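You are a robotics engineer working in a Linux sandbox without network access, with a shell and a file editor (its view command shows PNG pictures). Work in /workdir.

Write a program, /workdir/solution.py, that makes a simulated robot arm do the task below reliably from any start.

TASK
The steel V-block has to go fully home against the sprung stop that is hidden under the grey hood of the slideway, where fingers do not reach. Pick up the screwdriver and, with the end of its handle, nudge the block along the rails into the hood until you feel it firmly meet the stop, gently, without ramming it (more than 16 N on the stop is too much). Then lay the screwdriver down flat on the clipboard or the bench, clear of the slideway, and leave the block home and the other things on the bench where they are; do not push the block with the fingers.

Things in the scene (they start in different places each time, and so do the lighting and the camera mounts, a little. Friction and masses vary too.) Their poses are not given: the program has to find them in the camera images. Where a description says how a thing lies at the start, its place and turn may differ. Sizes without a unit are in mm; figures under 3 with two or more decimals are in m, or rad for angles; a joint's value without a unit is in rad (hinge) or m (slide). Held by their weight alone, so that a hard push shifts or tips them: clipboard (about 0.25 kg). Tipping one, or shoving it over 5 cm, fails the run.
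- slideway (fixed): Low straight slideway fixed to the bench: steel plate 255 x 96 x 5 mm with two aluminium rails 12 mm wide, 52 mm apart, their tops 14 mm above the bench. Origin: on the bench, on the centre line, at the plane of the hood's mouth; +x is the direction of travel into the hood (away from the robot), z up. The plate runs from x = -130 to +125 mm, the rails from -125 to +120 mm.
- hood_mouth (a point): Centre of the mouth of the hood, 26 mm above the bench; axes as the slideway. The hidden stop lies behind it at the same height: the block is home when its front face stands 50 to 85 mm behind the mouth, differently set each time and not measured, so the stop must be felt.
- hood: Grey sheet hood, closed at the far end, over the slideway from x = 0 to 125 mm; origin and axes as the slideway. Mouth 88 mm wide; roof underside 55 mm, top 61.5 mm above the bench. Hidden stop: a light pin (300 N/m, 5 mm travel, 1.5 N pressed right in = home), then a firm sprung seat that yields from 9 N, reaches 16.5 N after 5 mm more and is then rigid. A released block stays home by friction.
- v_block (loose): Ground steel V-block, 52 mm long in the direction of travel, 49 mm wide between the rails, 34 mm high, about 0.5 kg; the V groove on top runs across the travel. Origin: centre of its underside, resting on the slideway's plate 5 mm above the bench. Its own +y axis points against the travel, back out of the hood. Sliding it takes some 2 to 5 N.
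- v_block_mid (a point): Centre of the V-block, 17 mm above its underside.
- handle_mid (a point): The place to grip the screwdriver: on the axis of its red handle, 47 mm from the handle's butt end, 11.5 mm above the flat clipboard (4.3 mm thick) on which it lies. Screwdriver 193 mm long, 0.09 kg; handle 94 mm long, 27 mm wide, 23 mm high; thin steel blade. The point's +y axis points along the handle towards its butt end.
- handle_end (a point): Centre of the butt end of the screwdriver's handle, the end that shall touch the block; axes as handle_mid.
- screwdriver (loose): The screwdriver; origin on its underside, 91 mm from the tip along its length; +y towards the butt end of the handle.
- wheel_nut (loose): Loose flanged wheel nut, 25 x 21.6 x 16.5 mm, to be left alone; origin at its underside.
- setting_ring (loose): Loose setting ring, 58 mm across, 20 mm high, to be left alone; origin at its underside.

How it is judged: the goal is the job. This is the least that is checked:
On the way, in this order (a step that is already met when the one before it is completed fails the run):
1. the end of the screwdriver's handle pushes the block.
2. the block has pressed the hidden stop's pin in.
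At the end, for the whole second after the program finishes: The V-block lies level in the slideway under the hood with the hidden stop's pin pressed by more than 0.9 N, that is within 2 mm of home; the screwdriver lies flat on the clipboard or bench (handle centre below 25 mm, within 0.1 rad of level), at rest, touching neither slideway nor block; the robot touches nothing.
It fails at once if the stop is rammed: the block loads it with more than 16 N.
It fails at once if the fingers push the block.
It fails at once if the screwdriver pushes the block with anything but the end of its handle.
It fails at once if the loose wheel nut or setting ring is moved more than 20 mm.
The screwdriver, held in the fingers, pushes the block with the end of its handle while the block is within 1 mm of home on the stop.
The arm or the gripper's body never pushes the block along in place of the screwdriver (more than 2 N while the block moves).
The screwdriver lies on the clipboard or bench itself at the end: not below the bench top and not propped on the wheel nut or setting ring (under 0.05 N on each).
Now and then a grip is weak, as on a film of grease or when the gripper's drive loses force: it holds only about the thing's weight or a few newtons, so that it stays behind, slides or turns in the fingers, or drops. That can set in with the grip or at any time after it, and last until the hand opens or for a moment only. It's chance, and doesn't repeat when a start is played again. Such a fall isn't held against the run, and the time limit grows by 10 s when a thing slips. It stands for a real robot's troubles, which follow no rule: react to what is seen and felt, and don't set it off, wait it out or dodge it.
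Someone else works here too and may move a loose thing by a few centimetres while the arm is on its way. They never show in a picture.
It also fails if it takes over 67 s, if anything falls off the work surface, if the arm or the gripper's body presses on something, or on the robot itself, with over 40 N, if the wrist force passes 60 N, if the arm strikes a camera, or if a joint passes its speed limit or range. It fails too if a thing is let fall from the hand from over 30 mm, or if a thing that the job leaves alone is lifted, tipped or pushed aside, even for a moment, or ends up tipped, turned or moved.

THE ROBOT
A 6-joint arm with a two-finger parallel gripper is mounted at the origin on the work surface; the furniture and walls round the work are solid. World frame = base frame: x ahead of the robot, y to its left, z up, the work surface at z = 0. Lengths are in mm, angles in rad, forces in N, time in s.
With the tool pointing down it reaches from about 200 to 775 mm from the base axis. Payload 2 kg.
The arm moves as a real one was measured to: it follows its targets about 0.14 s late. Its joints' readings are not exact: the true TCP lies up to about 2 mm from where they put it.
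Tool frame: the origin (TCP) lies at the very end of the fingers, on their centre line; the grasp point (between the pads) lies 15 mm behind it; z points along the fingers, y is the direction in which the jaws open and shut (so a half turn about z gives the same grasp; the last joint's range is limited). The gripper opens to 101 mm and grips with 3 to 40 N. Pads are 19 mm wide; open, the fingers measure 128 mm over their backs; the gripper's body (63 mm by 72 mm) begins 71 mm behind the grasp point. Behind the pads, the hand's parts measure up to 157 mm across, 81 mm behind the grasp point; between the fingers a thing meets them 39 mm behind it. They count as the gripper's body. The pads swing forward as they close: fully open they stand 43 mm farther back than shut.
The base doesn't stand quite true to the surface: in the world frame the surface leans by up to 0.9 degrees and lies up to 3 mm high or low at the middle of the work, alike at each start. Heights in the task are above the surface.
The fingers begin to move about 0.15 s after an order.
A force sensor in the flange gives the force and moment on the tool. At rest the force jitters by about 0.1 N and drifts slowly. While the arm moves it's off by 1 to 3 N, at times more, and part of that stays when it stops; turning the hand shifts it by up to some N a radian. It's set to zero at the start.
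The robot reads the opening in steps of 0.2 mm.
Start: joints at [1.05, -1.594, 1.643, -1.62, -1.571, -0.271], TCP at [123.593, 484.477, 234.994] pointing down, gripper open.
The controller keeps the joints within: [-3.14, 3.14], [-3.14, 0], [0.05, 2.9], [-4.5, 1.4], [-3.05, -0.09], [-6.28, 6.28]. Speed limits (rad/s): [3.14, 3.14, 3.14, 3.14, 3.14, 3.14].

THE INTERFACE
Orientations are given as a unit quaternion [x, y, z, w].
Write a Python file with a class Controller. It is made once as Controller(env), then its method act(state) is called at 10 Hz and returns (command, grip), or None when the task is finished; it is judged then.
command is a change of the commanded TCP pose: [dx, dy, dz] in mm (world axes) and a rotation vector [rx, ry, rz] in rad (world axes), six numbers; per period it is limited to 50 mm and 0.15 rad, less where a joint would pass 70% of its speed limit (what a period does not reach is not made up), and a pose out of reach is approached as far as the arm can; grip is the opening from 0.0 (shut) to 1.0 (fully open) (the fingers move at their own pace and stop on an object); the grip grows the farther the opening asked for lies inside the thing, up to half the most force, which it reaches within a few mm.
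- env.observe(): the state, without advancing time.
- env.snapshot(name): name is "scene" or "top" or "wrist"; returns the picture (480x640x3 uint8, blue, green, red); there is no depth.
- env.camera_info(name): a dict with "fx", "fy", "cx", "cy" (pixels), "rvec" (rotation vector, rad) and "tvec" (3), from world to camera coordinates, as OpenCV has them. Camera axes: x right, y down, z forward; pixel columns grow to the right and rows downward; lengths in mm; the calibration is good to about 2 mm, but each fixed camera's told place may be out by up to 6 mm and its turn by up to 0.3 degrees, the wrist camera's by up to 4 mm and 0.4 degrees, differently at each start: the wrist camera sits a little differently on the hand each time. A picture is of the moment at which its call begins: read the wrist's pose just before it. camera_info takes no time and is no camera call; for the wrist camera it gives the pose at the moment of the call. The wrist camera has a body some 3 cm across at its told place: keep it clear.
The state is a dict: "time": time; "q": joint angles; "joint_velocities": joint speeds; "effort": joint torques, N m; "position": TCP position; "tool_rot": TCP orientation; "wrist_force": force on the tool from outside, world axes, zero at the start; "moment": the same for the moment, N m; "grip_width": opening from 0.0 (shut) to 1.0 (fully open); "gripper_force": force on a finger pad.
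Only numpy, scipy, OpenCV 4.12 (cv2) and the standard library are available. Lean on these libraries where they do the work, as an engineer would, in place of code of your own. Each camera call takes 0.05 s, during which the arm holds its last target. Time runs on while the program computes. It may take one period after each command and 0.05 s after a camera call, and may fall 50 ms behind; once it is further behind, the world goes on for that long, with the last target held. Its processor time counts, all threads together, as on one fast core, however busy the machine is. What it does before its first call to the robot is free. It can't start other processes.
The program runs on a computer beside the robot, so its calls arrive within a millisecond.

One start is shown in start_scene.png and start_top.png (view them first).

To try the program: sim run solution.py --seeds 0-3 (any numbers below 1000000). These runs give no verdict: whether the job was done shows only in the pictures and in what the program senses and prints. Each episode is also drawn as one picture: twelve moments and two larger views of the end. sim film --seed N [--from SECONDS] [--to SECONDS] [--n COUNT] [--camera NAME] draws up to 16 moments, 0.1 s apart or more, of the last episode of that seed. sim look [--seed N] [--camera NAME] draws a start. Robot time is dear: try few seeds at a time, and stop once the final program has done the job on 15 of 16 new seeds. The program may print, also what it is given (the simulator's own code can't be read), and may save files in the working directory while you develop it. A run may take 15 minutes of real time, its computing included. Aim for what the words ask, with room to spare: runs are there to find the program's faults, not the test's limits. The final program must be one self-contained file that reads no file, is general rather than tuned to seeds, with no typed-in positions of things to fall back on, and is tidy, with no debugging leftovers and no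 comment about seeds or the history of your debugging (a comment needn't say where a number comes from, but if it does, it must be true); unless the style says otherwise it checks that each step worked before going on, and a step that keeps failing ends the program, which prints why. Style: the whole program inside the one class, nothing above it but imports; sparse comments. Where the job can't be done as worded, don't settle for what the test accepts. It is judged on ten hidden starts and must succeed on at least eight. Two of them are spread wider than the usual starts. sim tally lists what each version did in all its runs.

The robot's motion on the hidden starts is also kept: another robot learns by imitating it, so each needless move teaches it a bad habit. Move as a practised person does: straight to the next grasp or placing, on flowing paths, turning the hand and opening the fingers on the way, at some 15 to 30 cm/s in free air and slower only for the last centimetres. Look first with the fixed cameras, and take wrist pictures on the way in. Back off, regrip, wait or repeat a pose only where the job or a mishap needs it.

View /workdir/start_scene.png

View /workdir/start_top.png

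```bash
cd /workdir; ls -la; sim --help; sim run --help; sim look --help; sim film --help; nproc; python3 -c "import cv2,scipy;print(cv2.__version__,scipy.__version__)"
```

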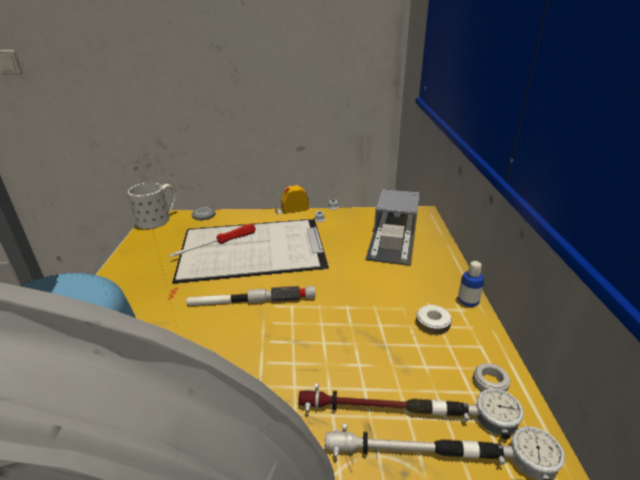

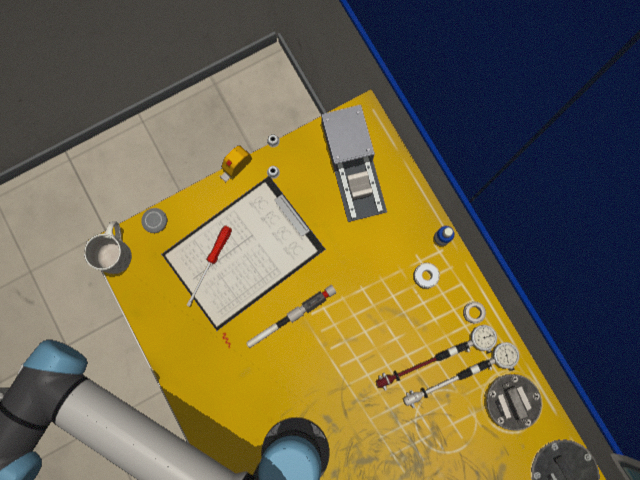

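```text
total 884
drwxr-xr-x  3 agent agent   4096 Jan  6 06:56 .
drwxr-xr-x 23 root  root    4096 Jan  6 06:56 ..
drwxr-xr-x  2 agent agent   4096 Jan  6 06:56 pics
-rw-r--r--  1 agent agent 350398 Jan  1  1970 start_scene.png
-rw-r--r--  1 agent agent 536801 Jan  1  1970 start_top.png
usage: sim [-h] {run,look,film,tally} ...

positional arguments:
  {run,look,film,tally}

options:
  -h, --help            show this help message and exit
usage: sim run [-h] [--seeds SEEDS] [--film] program

positional arguments:
  program

options:
  -h, --help     show this help message and exit
  --seeds SEEDS
  --film
usage: sim look [-h] [--seed SEED] [--camera CAMERA]

options:
  -h, --help       show this help message and exit
  --seed SEED
  --camera CAMERA
usage: sim film [-h] [--seed SEED] [--from START] [--to STOP] [--n N]
                [--camera CAMERA]

options:
  -h, --help       show this help message and exit
  --seed SEED
  --from START
  --to STOP
  --n N
  --camera CAMERA
4
4.12.0 1.16.1
```

```bash
cd /workdir; for s in 0 1 2 3 4 5; do sim look --seed $s --camera top; done; sim look --seed 0 --camera wrist; sim look --seed 1; ls -la pics; sim tally
```

```text
picture: /workdir/pics/look_1.png
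picture: /workdir/pics/look_2.png
picture: /workdir/pics/look_3.png
picture: /workdir/pics/look_4.png
picture: /workdir/pics/look_5.png
picture: /workdir/pics/look_6.png
picture: /workdir/pics/look_7.png
picture: /workdir/pics/look_8.png
total 3904
drwxr-xr-x 2 agent agent   4096 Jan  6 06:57 .
drwxr-xr-x 3 agent agent   4096 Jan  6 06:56 ..
-rw-r--r-- 1 agent agent 524130 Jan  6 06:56 look_1.png
-rw-r--r-- 1 agent agent 526724 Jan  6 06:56 look_2.png
-rw-r--r-- 1 agent agent 527423 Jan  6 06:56 look_3.png
-rw-r--r-- 1 agent agent 531802 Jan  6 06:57 look_4.png
-rw-r--r-- 1 agent agent 530959 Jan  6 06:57 look_5.png
-rw-r--r-- 1 agent agent 536506 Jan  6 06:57 look_6.png
-rw-r--r-- 1 agent agent 457086 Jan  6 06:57 look_7.png
-rw-r--r-- 1 agent agent 347359 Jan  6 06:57 look_8.png
no runs yet
```

```bash
cd /workdir; python3 -c "
import cv2,numpy as np
im=[cv2.imread(f'pics/look_{i}.png') for i in range(1,9)]
print([i.shape for i in im])
cv2.imwrite('m.png',np.vstack([np.hstack(im[0:3]),np.hstack(im[3:6])]))"
```

View /workdir/m.png

View /workdir/pics/look_7.png

```text
[(480, 640, 3), (480, 640, 3), (480, 640, 3), (480, 640, 3), (480, 640, 3), (480, 640, 3), (480, 640, 3), (480, 640, 3)]
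```

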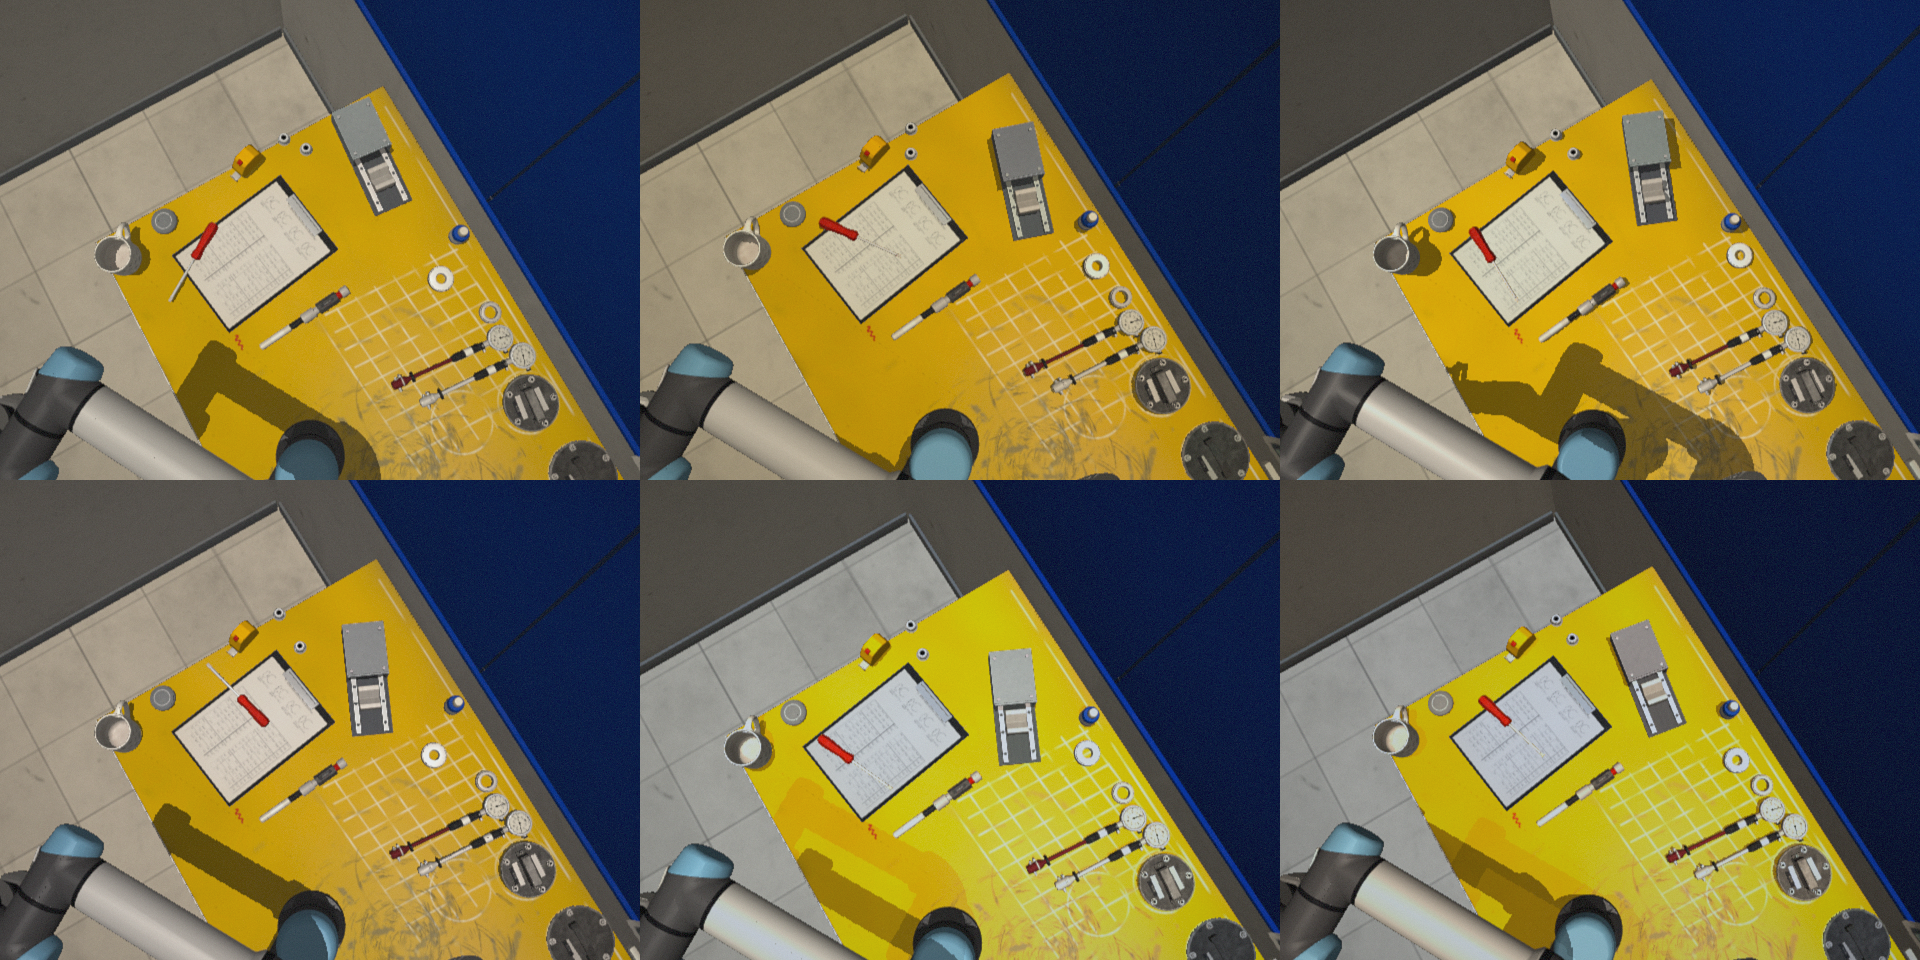

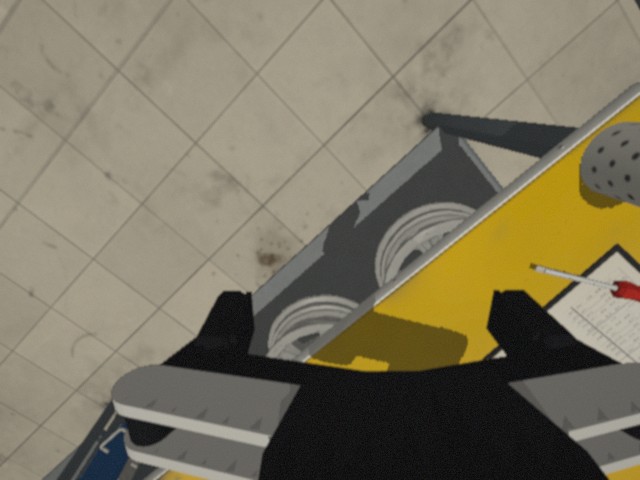

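```bash
cd /workdir; mkdir -p d; cat > probe.py <<'E'
import numpy as np, pickle, os, time
class Controller:
    def __init__(s, env): s.env=env
    def act(s, st):
        d={'st':st}
        for n in ('top','scene','wrist'):
            d[n]=(s.env.camera_info(n), s.env.snapshot(n))
        k=len([f for f in os.listdir('d') if f.startswith('p')])
        pickle.dump(d,open(f'd/p{time.time():.3f}.pk','wb'))
        if k<1: print(st,[d[n][0] for n in ('top','scene','wrist')])
        return None
E
time sim run probe.py --seeds 0-9; ls d
```

```text
seed 0: ran (1.45 s)
  peaks (forces smoothed over 0.04 s; joint_speed as a share of its limit): {'wrist_N': 0.02, 'joint_speed': 0.0}
  printed:
    {'time': 0.0, 'q': array([ 1.049688, -1.5939  ,  1.643424, -1.6203  , -1.5708  , -0.271332]), 'joint_velocities': array([ 4.51986772e-04, -2.76204225e-04, -7.12160750e-04, -1.17129222e-03,
           -7.33486145e-04, -9.88540493e-05]), 'effort': array([-1.15939122e-01, -2.18349505e+01, -2.24886048e+01, -2.38823150e+00,
           -1.91141899e-02,  1.78994265e-03]), 'position': array([123.59470626, 484.46829777, 234.98207091]), 'tool_rot': array([ 7.89679439e-01,  6.13519668e-01, -8.70653296e-06,  5.55554141e-06]), 'wrist_force': array([0., 0., 0.]), 'moment': array([-8.83185439e-05, -1.24267013e-03,  7.51704084e-04]), 'gripper_force': 0.0, 'grip_width': 0.9994642857142857} [{'fx': 657.9063792696212, 'fy': 657.9063792696212, 'cx': 325.5219152163332, 'cy': 228.83105061943257, 'rvec': array([ 2.13844502, -2.13456526,  0.15408794]), 'tvec': array([ -32.26137593,  502.15230754, 1454.64859926])}, {'fx': 413.34219067019365, 'fy': 413.34219067019365, 'cx': 323.49610795314595, 'cy': 236.71057282456107, 'rvec': array([ 1.81956971, -1.11866665,  0.60592804]), 'tvec': array([-278.36876328,  239.16946152,  519.92840289])}, {'fx': 351.0383562707347, 'fy': 351.0383562707347, 'cx': 321.51595969100026, 'cy': 237.99245145609788, 'rvec': array([-2.75528946,  0.34702485,  0.06206509]), 'tvec':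 array([ 18.41136028, 395.27596488, 589.20544562])}]
seed 1: ran (1.45 s)
  peaks (forces smoothed over 0.04 s; joint_speed as a share of its limit): {'wrist_N': 0.02, 'joint_speed': 0.0}
seed 2: ran (1.45 s)
  peaks (forces smoothed over 0.04 s; joint_speed as a share of its limit): {'wrist_N': 0.02, 'joint_speed': 0.0}
seed 3: ran (1.45 s)
  peaks (forces smoothed over 0.04 s; joint_speed as a share of its limit): {'wrist_N': 0.02, 'joint_speed': 0.0}
seed 4: ran (1.45 s)
  peaks (forces smoothed over 0.04 s; joint_speed as a share of its limit): {'wrist_N': 0.02, 'joint_speed': 0.0}
seed 5: ran (1.45 s)
  peaks (forces smoothed over 0.04 s; joint_speed as a share of its limit): {'wrist_N': 0.02, 'joint_speed': 0.0}
seed 6: ran (1.45 s)
  peaks (forces smoothed over 0.04 s; joint_speed as a share of its limit): {'wrist_N': 0.02, 'joint_speed': 0.0}
seed 7: ran (1.45 s)
  peaks (forces smoothed over 0.04 s; joint_speed as a share of its limit): {'wrist_N': 0.02, 'joint_speed': 0.0}
seed 8: ran (1.45 s)
  peaks (forces smoothed over 0.04 s; joint_speed as a share of its limit): {'wrist_N': 0.02, 'joint_speed': 0.0}
seed 9: ran (1.45 s)
  peaks (forces smoothed over 0.04 s; joint_speed as a share of its limit): {'wrist_N': 0.02, 'joint_speed': 0.0}
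10 run
p1799218676.421.pk
p1799218676.809.pk
p1799218677.094.pk
p1799218677.208.pk
p1799218681.647.pk
p1799218682.012.pk
p1799218685.579.pk
p1799218685.966.pk
p1799218688.990.pk
p1799218689.241.pk

real	0m23.480s
user	0m0.028s
sys	0m0.012s
```

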